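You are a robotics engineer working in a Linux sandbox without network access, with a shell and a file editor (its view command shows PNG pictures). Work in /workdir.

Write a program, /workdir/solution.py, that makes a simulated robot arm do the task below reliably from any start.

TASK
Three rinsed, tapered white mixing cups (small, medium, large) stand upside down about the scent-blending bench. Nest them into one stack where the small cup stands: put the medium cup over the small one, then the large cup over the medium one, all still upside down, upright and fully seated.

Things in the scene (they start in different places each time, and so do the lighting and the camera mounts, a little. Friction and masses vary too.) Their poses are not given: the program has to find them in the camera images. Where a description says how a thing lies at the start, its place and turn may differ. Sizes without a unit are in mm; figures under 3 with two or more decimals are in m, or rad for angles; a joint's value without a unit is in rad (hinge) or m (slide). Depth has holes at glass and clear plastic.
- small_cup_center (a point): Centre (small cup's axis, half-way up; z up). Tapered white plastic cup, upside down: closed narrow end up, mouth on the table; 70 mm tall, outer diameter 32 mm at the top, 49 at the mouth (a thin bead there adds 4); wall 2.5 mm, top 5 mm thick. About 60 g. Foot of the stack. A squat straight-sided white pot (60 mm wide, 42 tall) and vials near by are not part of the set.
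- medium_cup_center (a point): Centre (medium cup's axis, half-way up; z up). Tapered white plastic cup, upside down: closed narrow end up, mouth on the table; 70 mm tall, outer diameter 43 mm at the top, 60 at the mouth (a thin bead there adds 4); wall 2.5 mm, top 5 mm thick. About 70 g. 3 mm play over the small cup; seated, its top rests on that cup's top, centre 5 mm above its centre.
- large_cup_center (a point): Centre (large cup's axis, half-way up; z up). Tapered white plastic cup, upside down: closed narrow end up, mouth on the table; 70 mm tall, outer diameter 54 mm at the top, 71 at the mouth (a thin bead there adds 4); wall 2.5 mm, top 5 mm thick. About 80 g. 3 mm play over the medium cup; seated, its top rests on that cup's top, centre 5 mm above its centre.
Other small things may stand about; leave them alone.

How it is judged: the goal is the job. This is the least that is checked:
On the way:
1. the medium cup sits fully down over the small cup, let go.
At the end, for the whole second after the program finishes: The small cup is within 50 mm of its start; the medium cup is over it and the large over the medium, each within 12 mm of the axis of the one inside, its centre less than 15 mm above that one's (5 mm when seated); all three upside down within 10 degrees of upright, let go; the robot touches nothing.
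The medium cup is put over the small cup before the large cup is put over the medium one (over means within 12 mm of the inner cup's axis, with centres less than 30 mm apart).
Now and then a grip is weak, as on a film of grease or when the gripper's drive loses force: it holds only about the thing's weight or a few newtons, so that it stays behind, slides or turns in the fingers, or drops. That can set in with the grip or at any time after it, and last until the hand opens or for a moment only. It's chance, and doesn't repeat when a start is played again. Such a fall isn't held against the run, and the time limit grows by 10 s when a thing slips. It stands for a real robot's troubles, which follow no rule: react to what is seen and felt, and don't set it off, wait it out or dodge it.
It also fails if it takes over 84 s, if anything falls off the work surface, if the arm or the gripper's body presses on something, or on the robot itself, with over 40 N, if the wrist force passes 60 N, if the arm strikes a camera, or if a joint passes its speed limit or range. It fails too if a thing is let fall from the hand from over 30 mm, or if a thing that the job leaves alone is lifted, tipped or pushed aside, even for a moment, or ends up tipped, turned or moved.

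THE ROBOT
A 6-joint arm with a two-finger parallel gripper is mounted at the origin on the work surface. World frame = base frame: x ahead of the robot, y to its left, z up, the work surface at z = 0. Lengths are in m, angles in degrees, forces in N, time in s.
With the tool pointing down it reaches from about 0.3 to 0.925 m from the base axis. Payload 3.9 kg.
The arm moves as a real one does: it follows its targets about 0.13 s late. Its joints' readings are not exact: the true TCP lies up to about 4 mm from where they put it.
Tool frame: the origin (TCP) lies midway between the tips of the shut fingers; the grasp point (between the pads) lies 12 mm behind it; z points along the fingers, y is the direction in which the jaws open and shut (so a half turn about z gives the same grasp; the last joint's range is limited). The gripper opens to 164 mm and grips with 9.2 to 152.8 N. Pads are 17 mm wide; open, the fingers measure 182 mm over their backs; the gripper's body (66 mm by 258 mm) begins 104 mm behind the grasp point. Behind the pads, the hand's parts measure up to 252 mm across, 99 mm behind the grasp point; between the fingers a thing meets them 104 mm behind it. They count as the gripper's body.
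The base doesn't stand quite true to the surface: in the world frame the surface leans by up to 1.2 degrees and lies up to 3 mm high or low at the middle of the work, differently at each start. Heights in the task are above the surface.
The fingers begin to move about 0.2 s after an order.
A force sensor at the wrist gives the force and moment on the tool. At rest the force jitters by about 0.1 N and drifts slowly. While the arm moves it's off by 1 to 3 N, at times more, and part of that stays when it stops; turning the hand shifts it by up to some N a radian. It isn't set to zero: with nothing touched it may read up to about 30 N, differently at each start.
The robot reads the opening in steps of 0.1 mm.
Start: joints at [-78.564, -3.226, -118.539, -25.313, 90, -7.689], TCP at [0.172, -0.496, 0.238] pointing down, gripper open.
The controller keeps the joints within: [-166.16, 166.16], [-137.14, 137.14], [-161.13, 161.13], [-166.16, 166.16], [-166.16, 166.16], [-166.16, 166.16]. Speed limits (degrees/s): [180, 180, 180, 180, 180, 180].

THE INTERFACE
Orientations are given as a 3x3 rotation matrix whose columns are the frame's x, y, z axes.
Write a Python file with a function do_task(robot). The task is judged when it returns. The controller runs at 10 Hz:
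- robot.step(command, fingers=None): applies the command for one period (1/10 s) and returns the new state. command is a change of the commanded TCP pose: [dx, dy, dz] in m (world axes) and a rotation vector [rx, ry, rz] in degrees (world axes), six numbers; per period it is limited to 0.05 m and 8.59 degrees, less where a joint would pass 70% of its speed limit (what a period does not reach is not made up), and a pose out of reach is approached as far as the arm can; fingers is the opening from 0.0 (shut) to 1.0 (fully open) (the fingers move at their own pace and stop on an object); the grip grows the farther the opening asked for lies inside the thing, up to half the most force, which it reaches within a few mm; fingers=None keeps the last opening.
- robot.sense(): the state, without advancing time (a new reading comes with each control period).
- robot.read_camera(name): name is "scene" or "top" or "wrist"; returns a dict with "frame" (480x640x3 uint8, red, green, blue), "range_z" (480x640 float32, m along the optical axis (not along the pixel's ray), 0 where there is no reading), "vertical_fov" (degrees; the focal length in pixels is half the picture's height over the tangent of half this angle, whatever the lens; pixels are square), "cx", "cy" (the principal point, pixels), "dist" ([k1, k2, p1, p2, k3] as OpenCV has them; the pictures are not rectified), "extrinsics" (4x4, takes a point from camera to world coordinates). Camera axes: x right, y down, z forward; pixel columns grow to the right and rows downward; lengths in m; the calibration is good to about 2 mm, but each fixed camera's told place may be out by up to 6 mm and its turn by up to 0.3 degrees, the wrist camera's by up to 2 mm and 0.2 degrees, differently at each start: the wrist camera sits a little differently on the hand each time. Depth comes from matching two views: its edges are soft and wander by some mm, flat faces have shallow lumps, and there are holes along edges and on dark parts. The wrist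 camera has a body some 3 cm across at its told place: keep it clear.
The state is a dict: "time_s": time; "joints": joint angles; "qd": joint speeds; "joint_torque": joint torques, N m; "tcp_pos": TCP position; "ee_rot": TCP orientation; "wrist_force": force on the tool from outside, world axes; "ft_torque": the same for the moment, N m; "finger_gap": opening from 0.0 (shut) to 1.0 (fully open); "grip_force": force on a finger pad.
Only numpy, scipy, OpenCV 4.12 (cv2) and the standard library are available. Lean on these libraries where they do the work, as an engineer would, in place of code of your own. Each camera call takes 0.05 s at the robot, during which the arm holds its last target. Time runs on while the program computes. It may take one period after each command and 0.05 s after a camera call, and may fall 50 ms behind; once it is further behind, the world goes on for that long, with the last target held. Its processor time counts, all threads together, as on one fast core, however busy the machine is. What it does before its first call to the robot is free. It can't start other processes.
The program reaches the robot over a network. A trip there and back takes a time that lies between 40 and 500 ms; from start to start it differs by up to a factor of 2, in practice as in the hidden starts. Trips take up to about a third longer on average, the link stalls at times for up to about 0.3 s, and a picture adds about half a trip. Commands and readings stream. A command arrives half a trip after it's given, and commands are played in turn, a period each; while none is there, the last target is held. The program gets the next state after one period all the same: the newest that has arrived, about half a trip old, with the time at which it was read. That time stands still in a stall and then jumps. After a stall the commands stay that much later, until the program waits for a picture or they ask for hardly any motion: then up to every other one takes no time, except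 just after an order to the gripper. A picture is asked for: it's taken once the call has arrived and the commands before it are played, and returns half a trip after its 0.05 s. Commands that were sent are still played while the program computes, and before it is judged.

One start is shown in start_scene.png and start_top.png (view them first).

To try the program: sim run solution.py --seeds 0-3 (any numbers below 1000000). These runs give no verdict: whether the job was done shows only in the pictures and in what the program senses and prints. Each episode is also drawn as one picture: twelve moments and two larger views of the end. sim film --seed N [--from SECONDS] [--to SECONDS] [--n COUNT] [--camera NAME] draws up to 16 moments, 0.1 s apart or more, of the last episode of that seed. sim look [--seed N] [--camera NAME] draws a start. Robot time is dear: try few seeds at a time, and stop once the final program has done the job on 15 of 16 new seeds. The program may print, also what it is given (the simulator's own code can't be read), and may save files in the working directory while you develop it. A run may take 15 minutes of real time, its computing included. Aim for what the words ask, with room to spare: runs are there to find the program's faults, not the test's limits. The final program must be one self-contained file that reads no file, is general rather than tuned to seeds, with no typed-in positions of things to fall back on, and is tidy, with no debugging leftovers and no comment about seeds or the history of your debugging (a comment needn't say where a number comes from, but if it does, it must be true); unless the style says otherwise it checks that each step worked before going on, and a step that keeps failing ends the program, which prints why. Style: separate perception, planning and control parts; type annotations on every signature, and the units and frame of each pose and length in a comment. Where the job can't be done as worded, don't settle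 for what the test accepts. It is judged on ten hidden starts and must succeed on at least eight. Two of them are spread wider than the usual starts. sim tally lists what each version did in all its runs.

View /workdir/start_scene.png

View /workdir/start_top.png

```bash
cd /workdir; ls -la; sim --help; sim run --help; sim look --help; nproc; python3 -V
```

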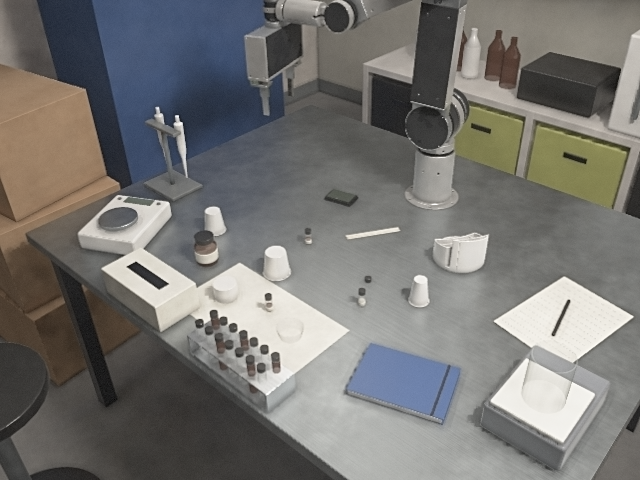

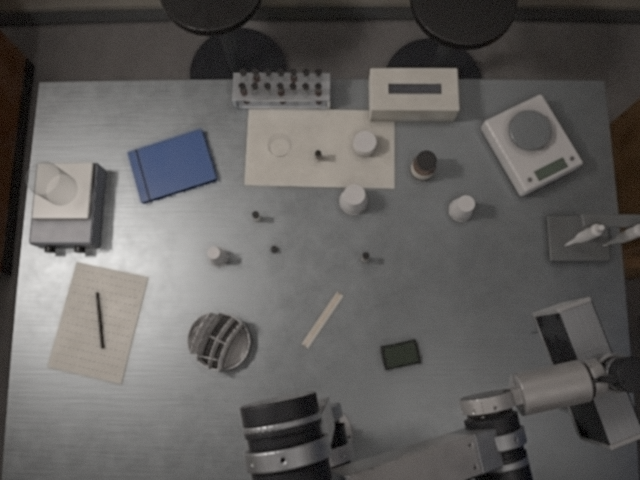

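```text
total 788
drwxr-xr-x  3 agent agent   4096 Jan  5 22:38 .
drwxr-xr-x 23 root  root    4096 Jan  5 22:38 ..
drwxr-xr-x  2 agent agent   4096 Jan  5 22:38 pics
-rw-r--r--  1 agent agent 412064 Jan  1  1970 start_scene.png
-rw-r--r--  1 agent agent 377813 Jan  1  1970 start_top.png
usage: sim [-h] {run,look,film,tally} ...

positional arguments:
  {run,look,film,tally}

options:
  -h, --help            show this help message and exit
usage: sim run [-h] [--seeds SEEDS] [--film] program

positional arguments:
  program

options:
  -h, --help     show this help message and exit
  --seeds SEEDS
  --film
usage: sim look [-h] [--seed SEED] [--camera CAMERA]

options:
  -h, --help       show this help message and exit
  --seed SEED
  --camera CAMERA
4
Python 3.13.15
```

```bash
cd /workdir; mkdir -p data; cat > cap.py <<'E'
import numpy as np, pickle, time
def do_task(robot):
    s=robot.sense(); print(s)
    d={'s':s}
    for n in ('scene','top','wrist'):
        c=robot.read_camera(n); d[n]=c
        print(n,{k:v for k,v in c.items() if k not in('frame','range_z')}, robot.sense()['time_s'])
    pickle.dump(d,open('data/start_%d.pkl'%int(time.time()*1000),'wb'))
E
sim run cap.py --seeds 0-1; ls data pics; for s in 2 3 4 5; do sim look --seed $s; done
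```

```text
seed 0: ran (1.71 s)
  peaks (forces smoothed over 0.04 s; joint_speed as a share of its limit): {'wrist_N': 0.05, 'joint_speed': 0.0}
  printed:
    {'time_s': 0.0, 'joints': array([ -78.56404199,   -3.22181053, -118.57588235,  -25.2889315 ,
             90.00019919,   -7.68950111]), 'qd': array([ 0.05655708, -0.07525649, -0.13285782, -0.03648742, -0.09045106,
            0.0074725 ]), 'joint_torque': array([-1.12348394e-01, -3.10532293e+01,  2.96319814e+01, -7.85357348e+00,
           -5.13086265e-03,  1.19027611e-02]), 'tcp_pos': array([ 0.17191264, -0.49562389,  0.23802101]), 'ee_rot': array([[ 3.27637624e-01, -9.44803439e-01, -2.22011063e-04],
           [-9.44802794e-01, -3.27637662e-01,  1.11503091e-03],
           [-1.12622422e-03, -1.55569404e-04, -9.99999354e-01]]), 'wrist_force': array([ 2.42848374,  4.30531937, -7.188303  ]), 'ft_torque': array([ 0.14250527, -0.01399695,  0.04066397]), 'grip_force': 0.0, 'finger_gap': 0.9999878093380471}
    scene {'vertical_fov': 42.26243079690878, 'cx': 330.99420890491325, 'cy': 240.31236301909325, 'dist': array([-0.02815353,  0.        ,  0.        ,  0.        ,  0.        ]), 'extrinsics': array([[-0.6706144 ,  0.43079101, -0.60390018,  1.46436388],
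           [ 0.74160878,  0.40812102, -0.53240365,  0.87913303],
           [ 0.01710965, -0.80489523, -0.59317023,  1.05043057],
           [ 0.        ,  0.        ,  0.        ,  1.        ]])} 0.1083
    top {'vertical_fov': 43.48756285034809, 'cx': 320.0561709214899, 'cy': 240.23772430478974, 'dist': array([-0.07000562,  0.        ,  0.        ,  0.        ,  0.        ]), 'extrinsics': array([[-0.00728769, -0.98026106,  0.19757314,  0.18812797],
           [-0.99992081,  0.00917076,  0.00861768, -0.03590264],
           [-0.01025947, -0.19749469, -0.98025027,  1.51389961],
           [ 0.        ,  0.        ,  0.        ,  1.        ]])} 0.25
    wrist {'vertical_fov': 65.4289162983139, 'cx': 320.7497967239651, 'cy': 238.49754834619583, 'dist': array([-0.06694668,  0.        ,  0.        ,  0.        ,  0.        ]), 'extrinsics': array([[-9.44783234e-01, -3.20208853e-01, -6.96486222e-02,
             2.13954285e-01],
           [-3.27695943e-01,  9.23258759e-01,  2.00520906e-01,
            -5.60534678e-01],
           [ 9.51310830e-05,  2.12272361e-01, -9.77210538e-01,
             4.71491657e-01],
           [ 0.00000000e+00,  0.00000000e+00,  0.00000000e+00,
             1.00000000e+00]])} 0.3833
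seed 1: ran (1.66 s)
  peaks (forces smoothed over 0.04 s; joint_speed as a share of its limit): {'wrist_N': 0.03, 'joint_speed': 0.0}
  printed:
    {'time_s': 0.0, 'joints': array([ -78.56425113,   -3.22180608, -118.54276063,  -25.28902055,
             89.99981524,   -7.68900384]), 'qd': array([-0.01905503, -0.00567989, -0.0596128 ,  0.01467014,  0.12397761,
            0.10772984]), 'joint_torque': array([ 4.65993062e-01, -3.14577734e+01,  3.32230960e+01, -7.82756944e+00,
            8.34629259e-02,  2.79885750e-02]), 'tcp_pos': array([ 0.17196138, -0.49588469,  0.23833566]), 'ee_rot': array([[ 3.27626071e-01, -9.44807464e-01, -1.13666513e-04],
           [-9.44807309e-01, -3.27626083e-01,  5.45649164e-04],
           [-5.52773517e-04, -7.13759391e-05, -9.99999845e-01]]), 'wrist_force': array([ 0.54105926, -4.36264905, -1.86056932]), 'ft_torque': array([0.01693088, 0.00404923, 0.00949363]), 'grip_force': 0.0, 'finger_gap': 0.9999878093380471}
    scene {'vertical_fov': 42.26243079690878, 'cx': 330.99420890491325, 'cy': 240.31236301909325, 'dist': array([-0.02815353,  0.        ,  0.        ,  0.        ,  0.        ]), 'extrinsics': array([[-0.65836057,  0.42022779, -0.62447575,  1.48318776],
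           [ 0.75250868,  0.38629901, -0.53338894,  0.87044431],
           [ 0.0170895 , -0.82108567, -0.57054909,  0.98202557],
           [ 0.        ,  0.        ,  0.        ,  1.        ]])} 0.0917
    top {'vertical_fov': 43.48756285034809, 'cx': 320.0561709214899, 'cy': 240.23772430478974, 'dist': array([-0.07000562,  0.        ,  0.        ,  0.        ,  0.        ]), 'extrinsics': array([[-3.66860813e-02, -9.81547854e-01,  1.87664440e-01,
             1.95523946e-01],
           [-9.99297992e-01,  3.74592368e-02,  5.73929457e-04,
            -6.79461067e-03],
           [-7.59310591e-03, -1.87511643e-01, -9.82233032e-01,
             1.53701457e+00],
           [ 0.00000000e+00,  0.00000000e+00,  0.00000000e+00,
             1.00000000e+00]])} 0.2167
    wrist {'vertical_fov': 65.4289162983139, 'cx': 320.7497967239651, 'cy': 238.49754834619583, 'dist': array([-0.06694668,  0.        ,  0.        ,  0.        ,  0.        ]), 'extrinsics': array([[-9.44785665e-01, -3.20226661e-01, -6.95336759e-02,
             2.13978050e-01],
           [-3.27688894e-01,  9.23391329e-01,  1.99921087e-01,
            -5.60674933e-01],
           [ 1.86731278e-04,  2.11667991e-01, -9.77341612e-01,
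             4.71875687e-01],
           [ 0.00000000e+00,  0.00000000e+00,  0.00000000e+00,
             1.00000000e+00]])} 0.3333
2 run
data:
start_1799188735629.pkl
start_1799188735800.pkl

pics:
picture: /workdir/pics/look_1.png
picture: /workdir/pics/look_2.png
picture: /workdir/pics/look_3.png
picture: /workdir/pics/look_4.png
```

```bash
cd /workdir; for s in 6 7 8 9 10 ; do sim look --seed $s; done; cat > v.py <<'E'
import cv2,numpy as np,glob,pickle
ims=[cv2.imread(f'pics/look_{i}.png') for i in range(1,10)]
print(ims[0].shape)
cv2.imwrite('m.png',np.vstack([np.hstack(ims[i:i+3]) for i in (0,3,6)]))
def cloud(c):
    f=240/np.tan(np.radians(c['vertical_fov'])/2)
    K=np.array([[f,0,c['cx']],[0,f,c['cy']],[0,0,1]])
    uv=np.stack(np.meshgrid(np.arange(640.),np.arange(480.)),-1).reshape(-1,1,2)
    r=cv2.undistortPoints(uv,K,c['dist']).reshape(480,640,2)
    z=c['range_z']
    P=np.dstack([r*z[...,None],z]);E=c['extrinsics']
    return P@E[:3,:3].T+E[:3,3]
rows=[]
for f in sorted(glob.glob('data/start*')):
    d=pickle.load(open(f,'rb'));row=[]
    for n in('scene','top','wrist'):
        P=cloud(d[n]);im=cv2.applyColorMap(np.clip((P[...,2]+.02)/.12*255,0,255).astype('u1'),cv2.COLORMAP_TURBO);im[d[n]['range_z']==0]=0;row.append(im)
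    rows.append(np.hstack(row))
rows.append(np.hstack([d[n]['frame'][...,::-1] for n in('scene','top','wrist')]))
cv2.imwrite('h.png',np.vstack(rows))
E
python3 v.py
```

View /workdir/m.png

View /workdir/h.png

```text
picture: /workdir/pics/look_5.png
picture: /workdir/pics/look_6.png
picture: /workdir/pics/look_7.png
picture: /workdir/pics/look_8.png
picture: /workdir/pics/look_9.png
(480, 640, 3)
```

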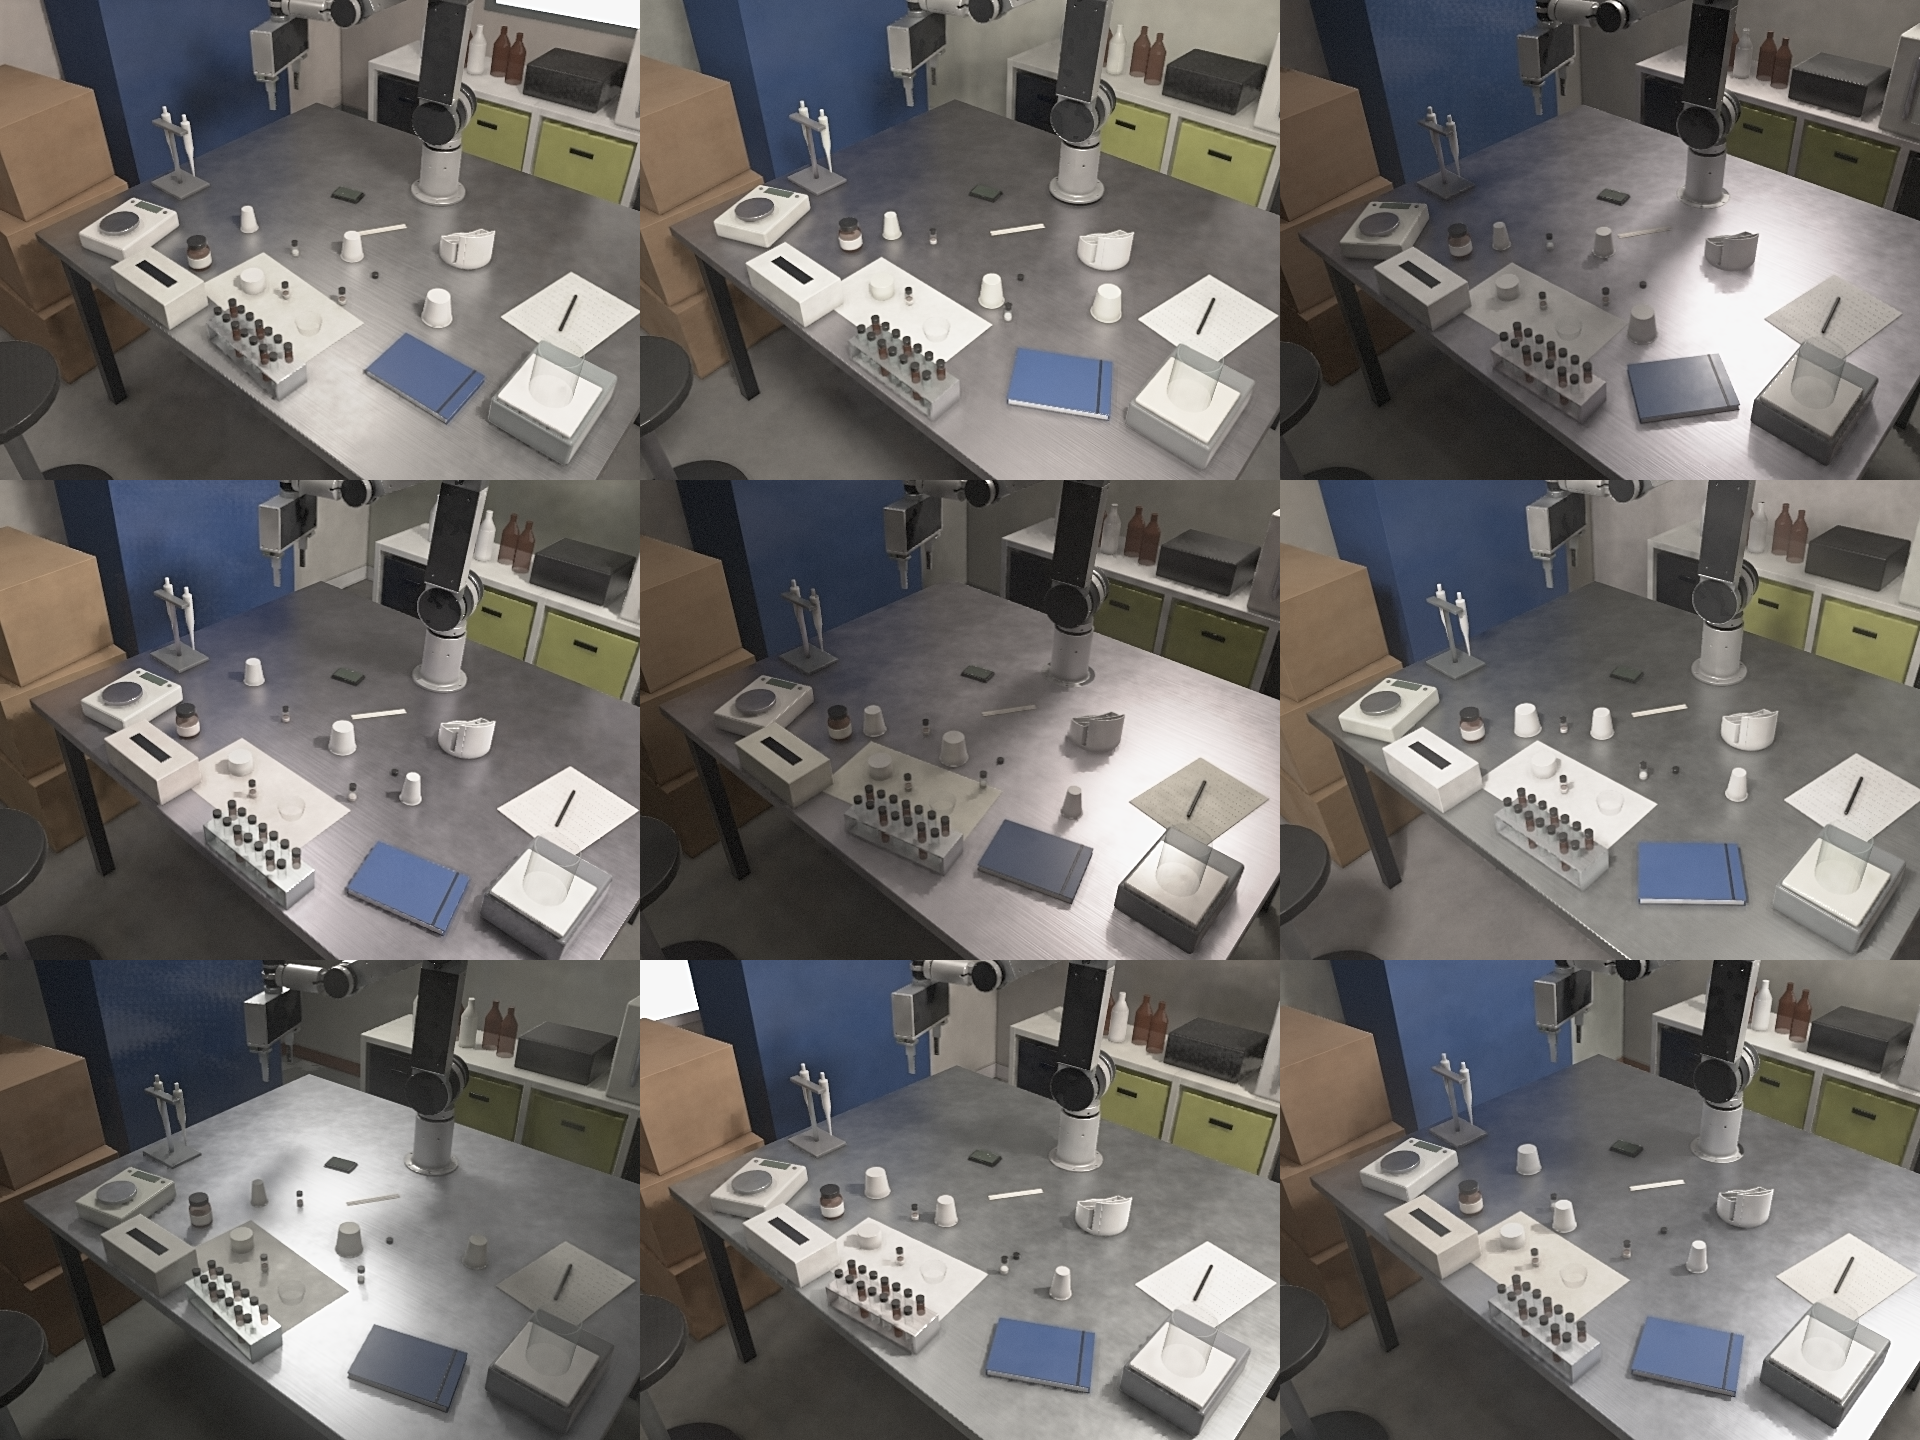

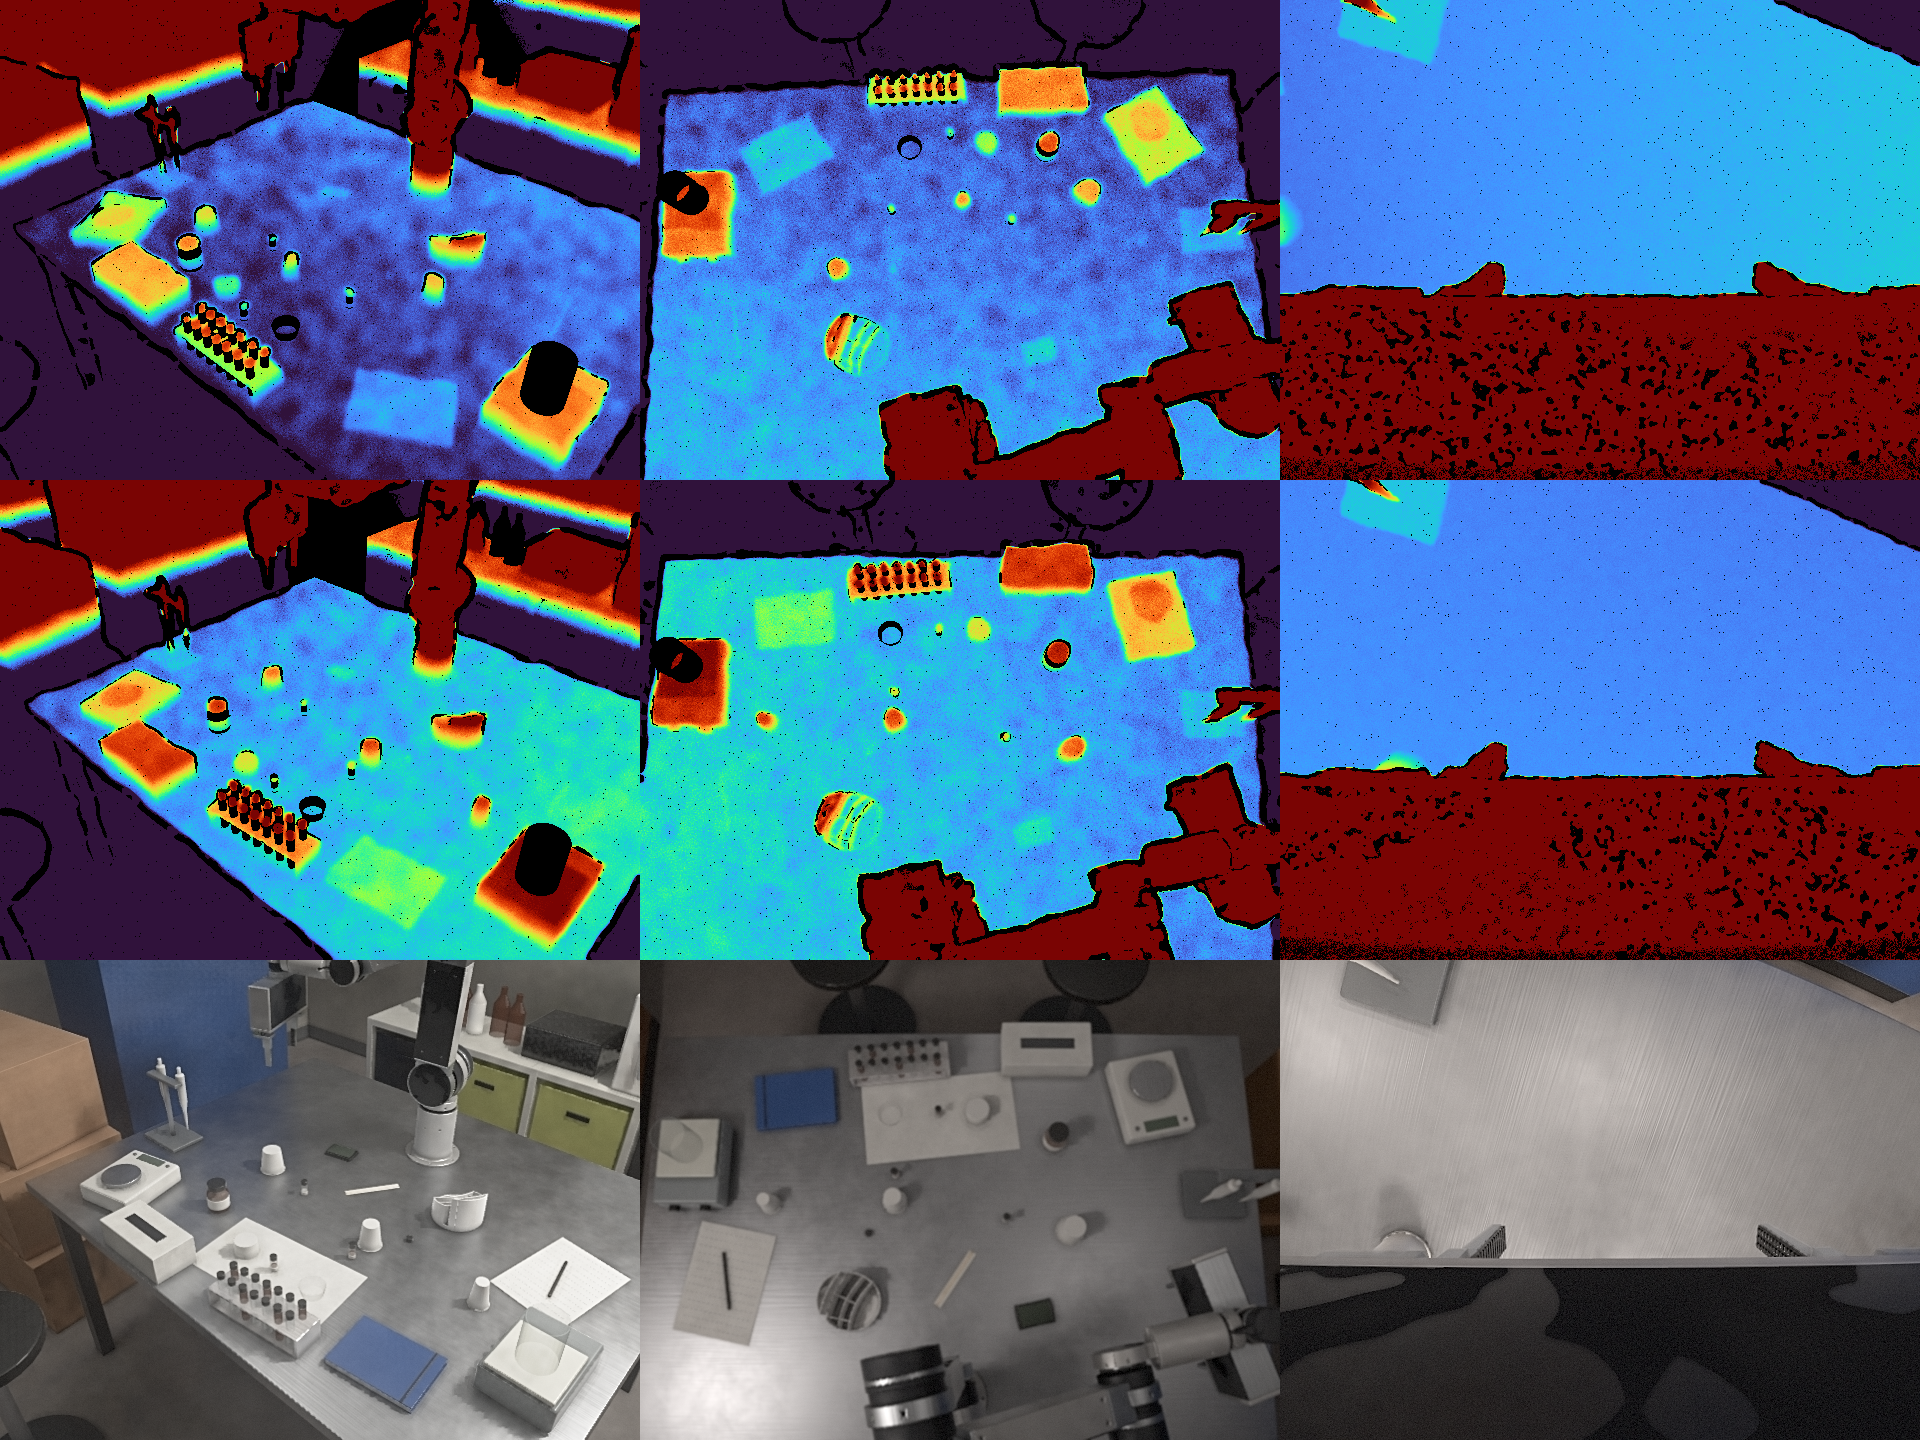

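```bash
cd /workdir; cat > probe.py <<'E'
import numpy as np, cv2, pickle, time
from scipy import ndimage
from scipy.spatial.transform import Rotation as Rot
def cloud(c):
    f=240/np.tan(np.radians(c['vertical_fov'])/2)
    K=np.array([[f,0,c['cx']],[0,f,c['cy']],[0,0,1]])
    uv=np.stack(np.meshgrid(np.arange(640.),np.arange(480.)),-1).reshape(-1,1,2)
    r=cv2.undistortPoints(uv,K,c['dist']).reshape(480,640,2)
    z=c['range_z']
    P=np.dstack([r*z[...,None],z]);E=c['extrinsics']
    return P@E[:3,:3].T+E[:3,3]
def plane(P):
    p=P[::6,::6].reshape(-1,3);p=p[abs(p[:,2])<.04];A=np.c_[p[:,:2],np.ones(len(p))];k=np.ones(len(p),bool)
    for t in(.015,.008,.005,.004,.003):
        c=np.linalg.lstsq(A[k],p[k,2],rcond=None)[0];k=abs(A@c-p[:,2])<t
    return c
def blobs(c):
    P=cloud(c);pl=plane(P);h=P[...,2]-P[...,:2]@pl[:2]-pl[2]
    L,n=ndimage.label((h>.05)&(h<.12)&(c['range_z']>0));out=[]
    for i,s in enumerate(ndimage.find_objects(L)):
        m=L[s]==i+1
        if m.sum()<40:continue
        p=P[s][m];hh=h[s][m];t=np.percentile(hh,85);q=p[hh>t-.006]
        if np.ptp(p[:,:2],axis=0).max()<.08 and .058<t<.08: out.append((q.mean(0),t,m.sum(),c['frame'][s][m].mean()))
    return out
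def down(y): return np.array([[np.cos(y),np.sin(y),0],[np.sin(y),-np.cos(y),0],[0,0,-1]])
def do_task(robot):
    log=[];S=[]
    def cam(n,tag):
        c=robot.read_camera(n);log.append((tag,n,c,robot.sense()));return c
    s=robot.sense();cur=[s['tcp_pos'].copy(),s['ee_rot'].copy()]
    def step(d=np.zeros(6),f=None,pr=None):
        s=robot.step(d,f);S.append(s)
        if pr is not None:print(pr,'t%.2f z%.4f gap%.1f g%.1f'%(s['time_s'],s['tcp_pos'][2],s['finger_gap']*164,s['grip_force']),s['wrist_force'].round(1))
        return s
    def move(p,R,v=.3):
        d=np.array(p)-cur[0];r=Rot.from_matrix(R@cur[1].T).as_rotvec(degrees=True)
        n=int(max(np.linalg.norm(d)/v*15,np.linalg.norm(r)/4,5));u=np.linspace(0,1,n+1);u=np.diff(u*u*(3-2*u))
        for a in u:step(np.r_[d,r]*a)
        cur[:]=[np.array(p),R]
        for _ in range(7):s=step()
        print('err',((s['tcp_pos']-p)*1e3).round(1),s['joints'].round(1))
    cam('scene','start');B=blobs(cam('top','start'));print(B)
    B=sorted([b for b in B if .35<b[0][0]<.7 and abs(b[0][1])<.5],key=lambda b:-b[3])[:3];B.sort(key=lambda b:b[0][1])
    F=[]
    for b in B:
        y=np.arctan2(b[0][1],b[0][0]);R=down(y)
        move(np.r_[b[0][:2]-R[:2,0]*.04,.14],R)
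        w=min(blobs(cam('wrist','look')),key=lambda w:np.linalg.norm(w[0]-b[0]));print(w);F.append(w)
    w=F[-1];R=down(y+1.4)
    move(np.r_[w[0][:2]-R[:2,0]*.04,.14],R)
    w=min(blobs(cam('wrist','look')),key=lambda x:np.linalg.norm(w[0]-x[0]));print(w)
    k=sorted(f[2] for f in F).index(F[-1][2]);D=32+11*k+.243*30
    step(f=(D+24)/164)
    move(w[0]+[0,0,.03],R);cam('wrist','above')
    move(w[0]+[0,0,-.03],R,.1);cam('wrist','around')
    for g in (4,1,0,-1,-2,-3):
        for i in range(7):step(f=(D+g)/164,pr='ask %.1f'%(D+g) if i==6 or g==4 else None)
    cam('wrist','gripped')
    move(w[0]+[0,0,-.005],R,.1);cam('wrist','lifted');step(pr='lifted')
    move(w[0]+[0,0,-.029],R,.1);f0=step()['wrist_force'][2]
    for j in range(8):
        step(np.r_[0,0,-.0004,0,0,0]);cur[0][2]-=.0004
        for i in range(6):s=step(pr='cmd %.4f'%cur[0][2] if i==5 else None)
        if s['wrist_force'][2]-f0>10:break
    for i in range(8):step(f=(D+24)/164,pr='open')
    move(w[0]+[0,0,.06],R)
    pickle.dump((log,S),open('data/probe_%d.pkl'%int(time.time()*1000),'wb'))
E
sim run probe.py --seeds 0
```

```text
seed 0: ran (28.67 s, 0.1 s of it while the program computed)
  peaks (forces smoothed over 0.04 s; joint_speed as a share of its limit): {'wrist_N': 11.0, 'joint_speed': 0.34}
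  printed:
    [(array([0.48603497, 0.14011893, 0.08001877]), np.float64(0.07109881154524812), np.int64(274), np.float64(133.06812652068126)), (array([0.48539781, 0.45947492, 0.08285865]), np.float64(0.06994221522708909), np.int64(145), np.float64(137.86896551724138)), (array([ 0.41112861, -0.29881819,  0.07473482]), np.float64(0.07099345774091799), np.int64(375), np.float64(132.976))]
    err [ 0.  -0.5  0.5] [ -44.7   -1.6 -136.5  -44.9   90.    -8.7]
    (array([ 0.40946753, -0.30444364,  0.07268662]), np.float64(0.07071360673238022), np.int64(3618), np.float64(195.93062465450524))
    err [ 0.1 -0.5  0.5] [   7.3   -2.  -136.8  -44.9   90.    -8.7]
    (array([0.48717496, 0.14128188, 0.07744549]), np.float64(0.07052925487132672), np.int64(2451), np.float64(108.36964504283965))
    err [ 0.2 -0.5  0.5] [  37.    17.9 -112.4  -40.5   90.    -6.4]
    (array([0.48225072, 0.46140074, 0.08162711]), np.float64(0.06978685526300296), np.int64(1466), np.float64(149.70168258299228))
    err [ 0.1 -0.4  0.5] [  34.2   21.7 -106.7  -38.4   90.1  -89.5]
    (array([0.48118056, 0.46147776, 0.08169627]), np.float64(0.07038632782391162), np.int64(1447), np.float64(195.44551946556092))
    err [ 0.1 -0.3  0.6] [  37.7   24.8 -107.6  -42.5   90.1  -85.9]
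    err [ 0.1 -0.4  0.5] [  37.7   31.1 -110.4  -51.5   90.1  -85.9]
    ask 43.3 t13.99 z0.0522 gap63.2 g0.0 [ 1.7 -0.9 -7.2]
    ask 43.3 t14.09 z0.0522 gap63.2 g0.0 [ 1.7 -0.9 -7.4]
    ask 43.3 t14.19 z0.0522 gap60.9 g0.0 [ 1.7 -1.  -7.3]
    ask 43.3 t14.29 z0.0522 gap48.5 g0.0 [ 1.7 -0.6 -7.4]
    ask 43.3 t14.39 z0.0522 gap43.9 g0.0 [ 1.6 -0.7 -7.4]
    ask 43.3 t14.49 z0.0522 gap43.4 g0.0 [ 1.8 -0.8 -7.4]
    ask 43.3 t14.59 z0.0522 gap43.3 g0.0 [ 1.7 -0.7 -7.5]
    ask 40.3 t15.29 z0.0522 gap40.3 g0.1 [ 1.7 -0.5 -7.3]
    ask 39.3 t15.99 z0.0522 gap39.3 g1.8 [ 1.7 -0.8 -7.6]
    ask 38.3 t16.69 z0.0522 gap38.5 g11.4 [ 1.7 -0.6 -8.1]
    ask 37.3 t17.39 z0.0522 gap37.9 g29.3 [ 1.9 -0.9 -7.9]
    ask 36.3 t18.09 z0.0522 gap37.5 g52.4 [ 1.6 -0.8 -8. ]
    err [ 0.  -0.4  0.4] [  37.7   28.4 -109.4  -47.8   90.1  -85.9]
    lifted t19.74 z0.0771 gap37.5 g52.4 [ 2.2 -0.6 -8. ]
    err [ 0.1 -0.3  0.6] [  37.7   31.  -110.3  -51.4   90.1  -85.9]
    cmd 0.0523 t21.74 z0.0528 gap37.5 g52.4 [ 2.1 -0.5 -7.9]
    cmd 0.0519 t22.44 z0.0524 gap37.5 g52.4 [ 2.1 -0.2 -7.9]
    cmd 0.0515 t23.14 z0.0521 gap37.5 g52.5 [ 1.9 -0.4 -6.4]
    cmd 0.0511 t23.84 z0.0520 gap37.5 g52.7 [ 1.  -1.4 -1.7]
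    cmd 0.0507 t24.54 z0.0520 gap37.5 g52.9 [ 0.8 -1.9  0.6]
    cmd 0.0503 t25.24 z0.0520 gap37.5 g53.0 [-0.  -2.3  3.4]
    open t25.34 z0.0520 gap37.5 g53.0 [-0.  -2.1  3.2]
    open t25.44 z0.0520 gap37.5 g53.0 [-0.  -2.2  3.2]
    open t25.54 z0.0517 gap39.9 g0.0 [ 2.4 -0.5 -7.2]
    open t25.64 z0.0508 gap52.5 g0.0 [ 2.  -0.5 -7.6]
    open t25.74 z0.0506 gap61.8 g0.0 [ 2.3 -0.5 -7. ]
    open t25.84 z0.0505 gap63.1 g0.0 [ 2.  -0.6 -6.9]
    open t25.94 z0.0505 gap63.2 g0.0 [ 2.1 -0.7 -7.1]
    open t26.04 z0.0504 gap63.2 g0.0 [ 2.  -0.7 -6.6]
    err [ 0.  -0.6  0.2] [  37.7   22.1 -105.7  -37.8   90.1  -85.9]
seed 0 drawn, picture: /workdir/pics/film_3_0.png
1 run
```

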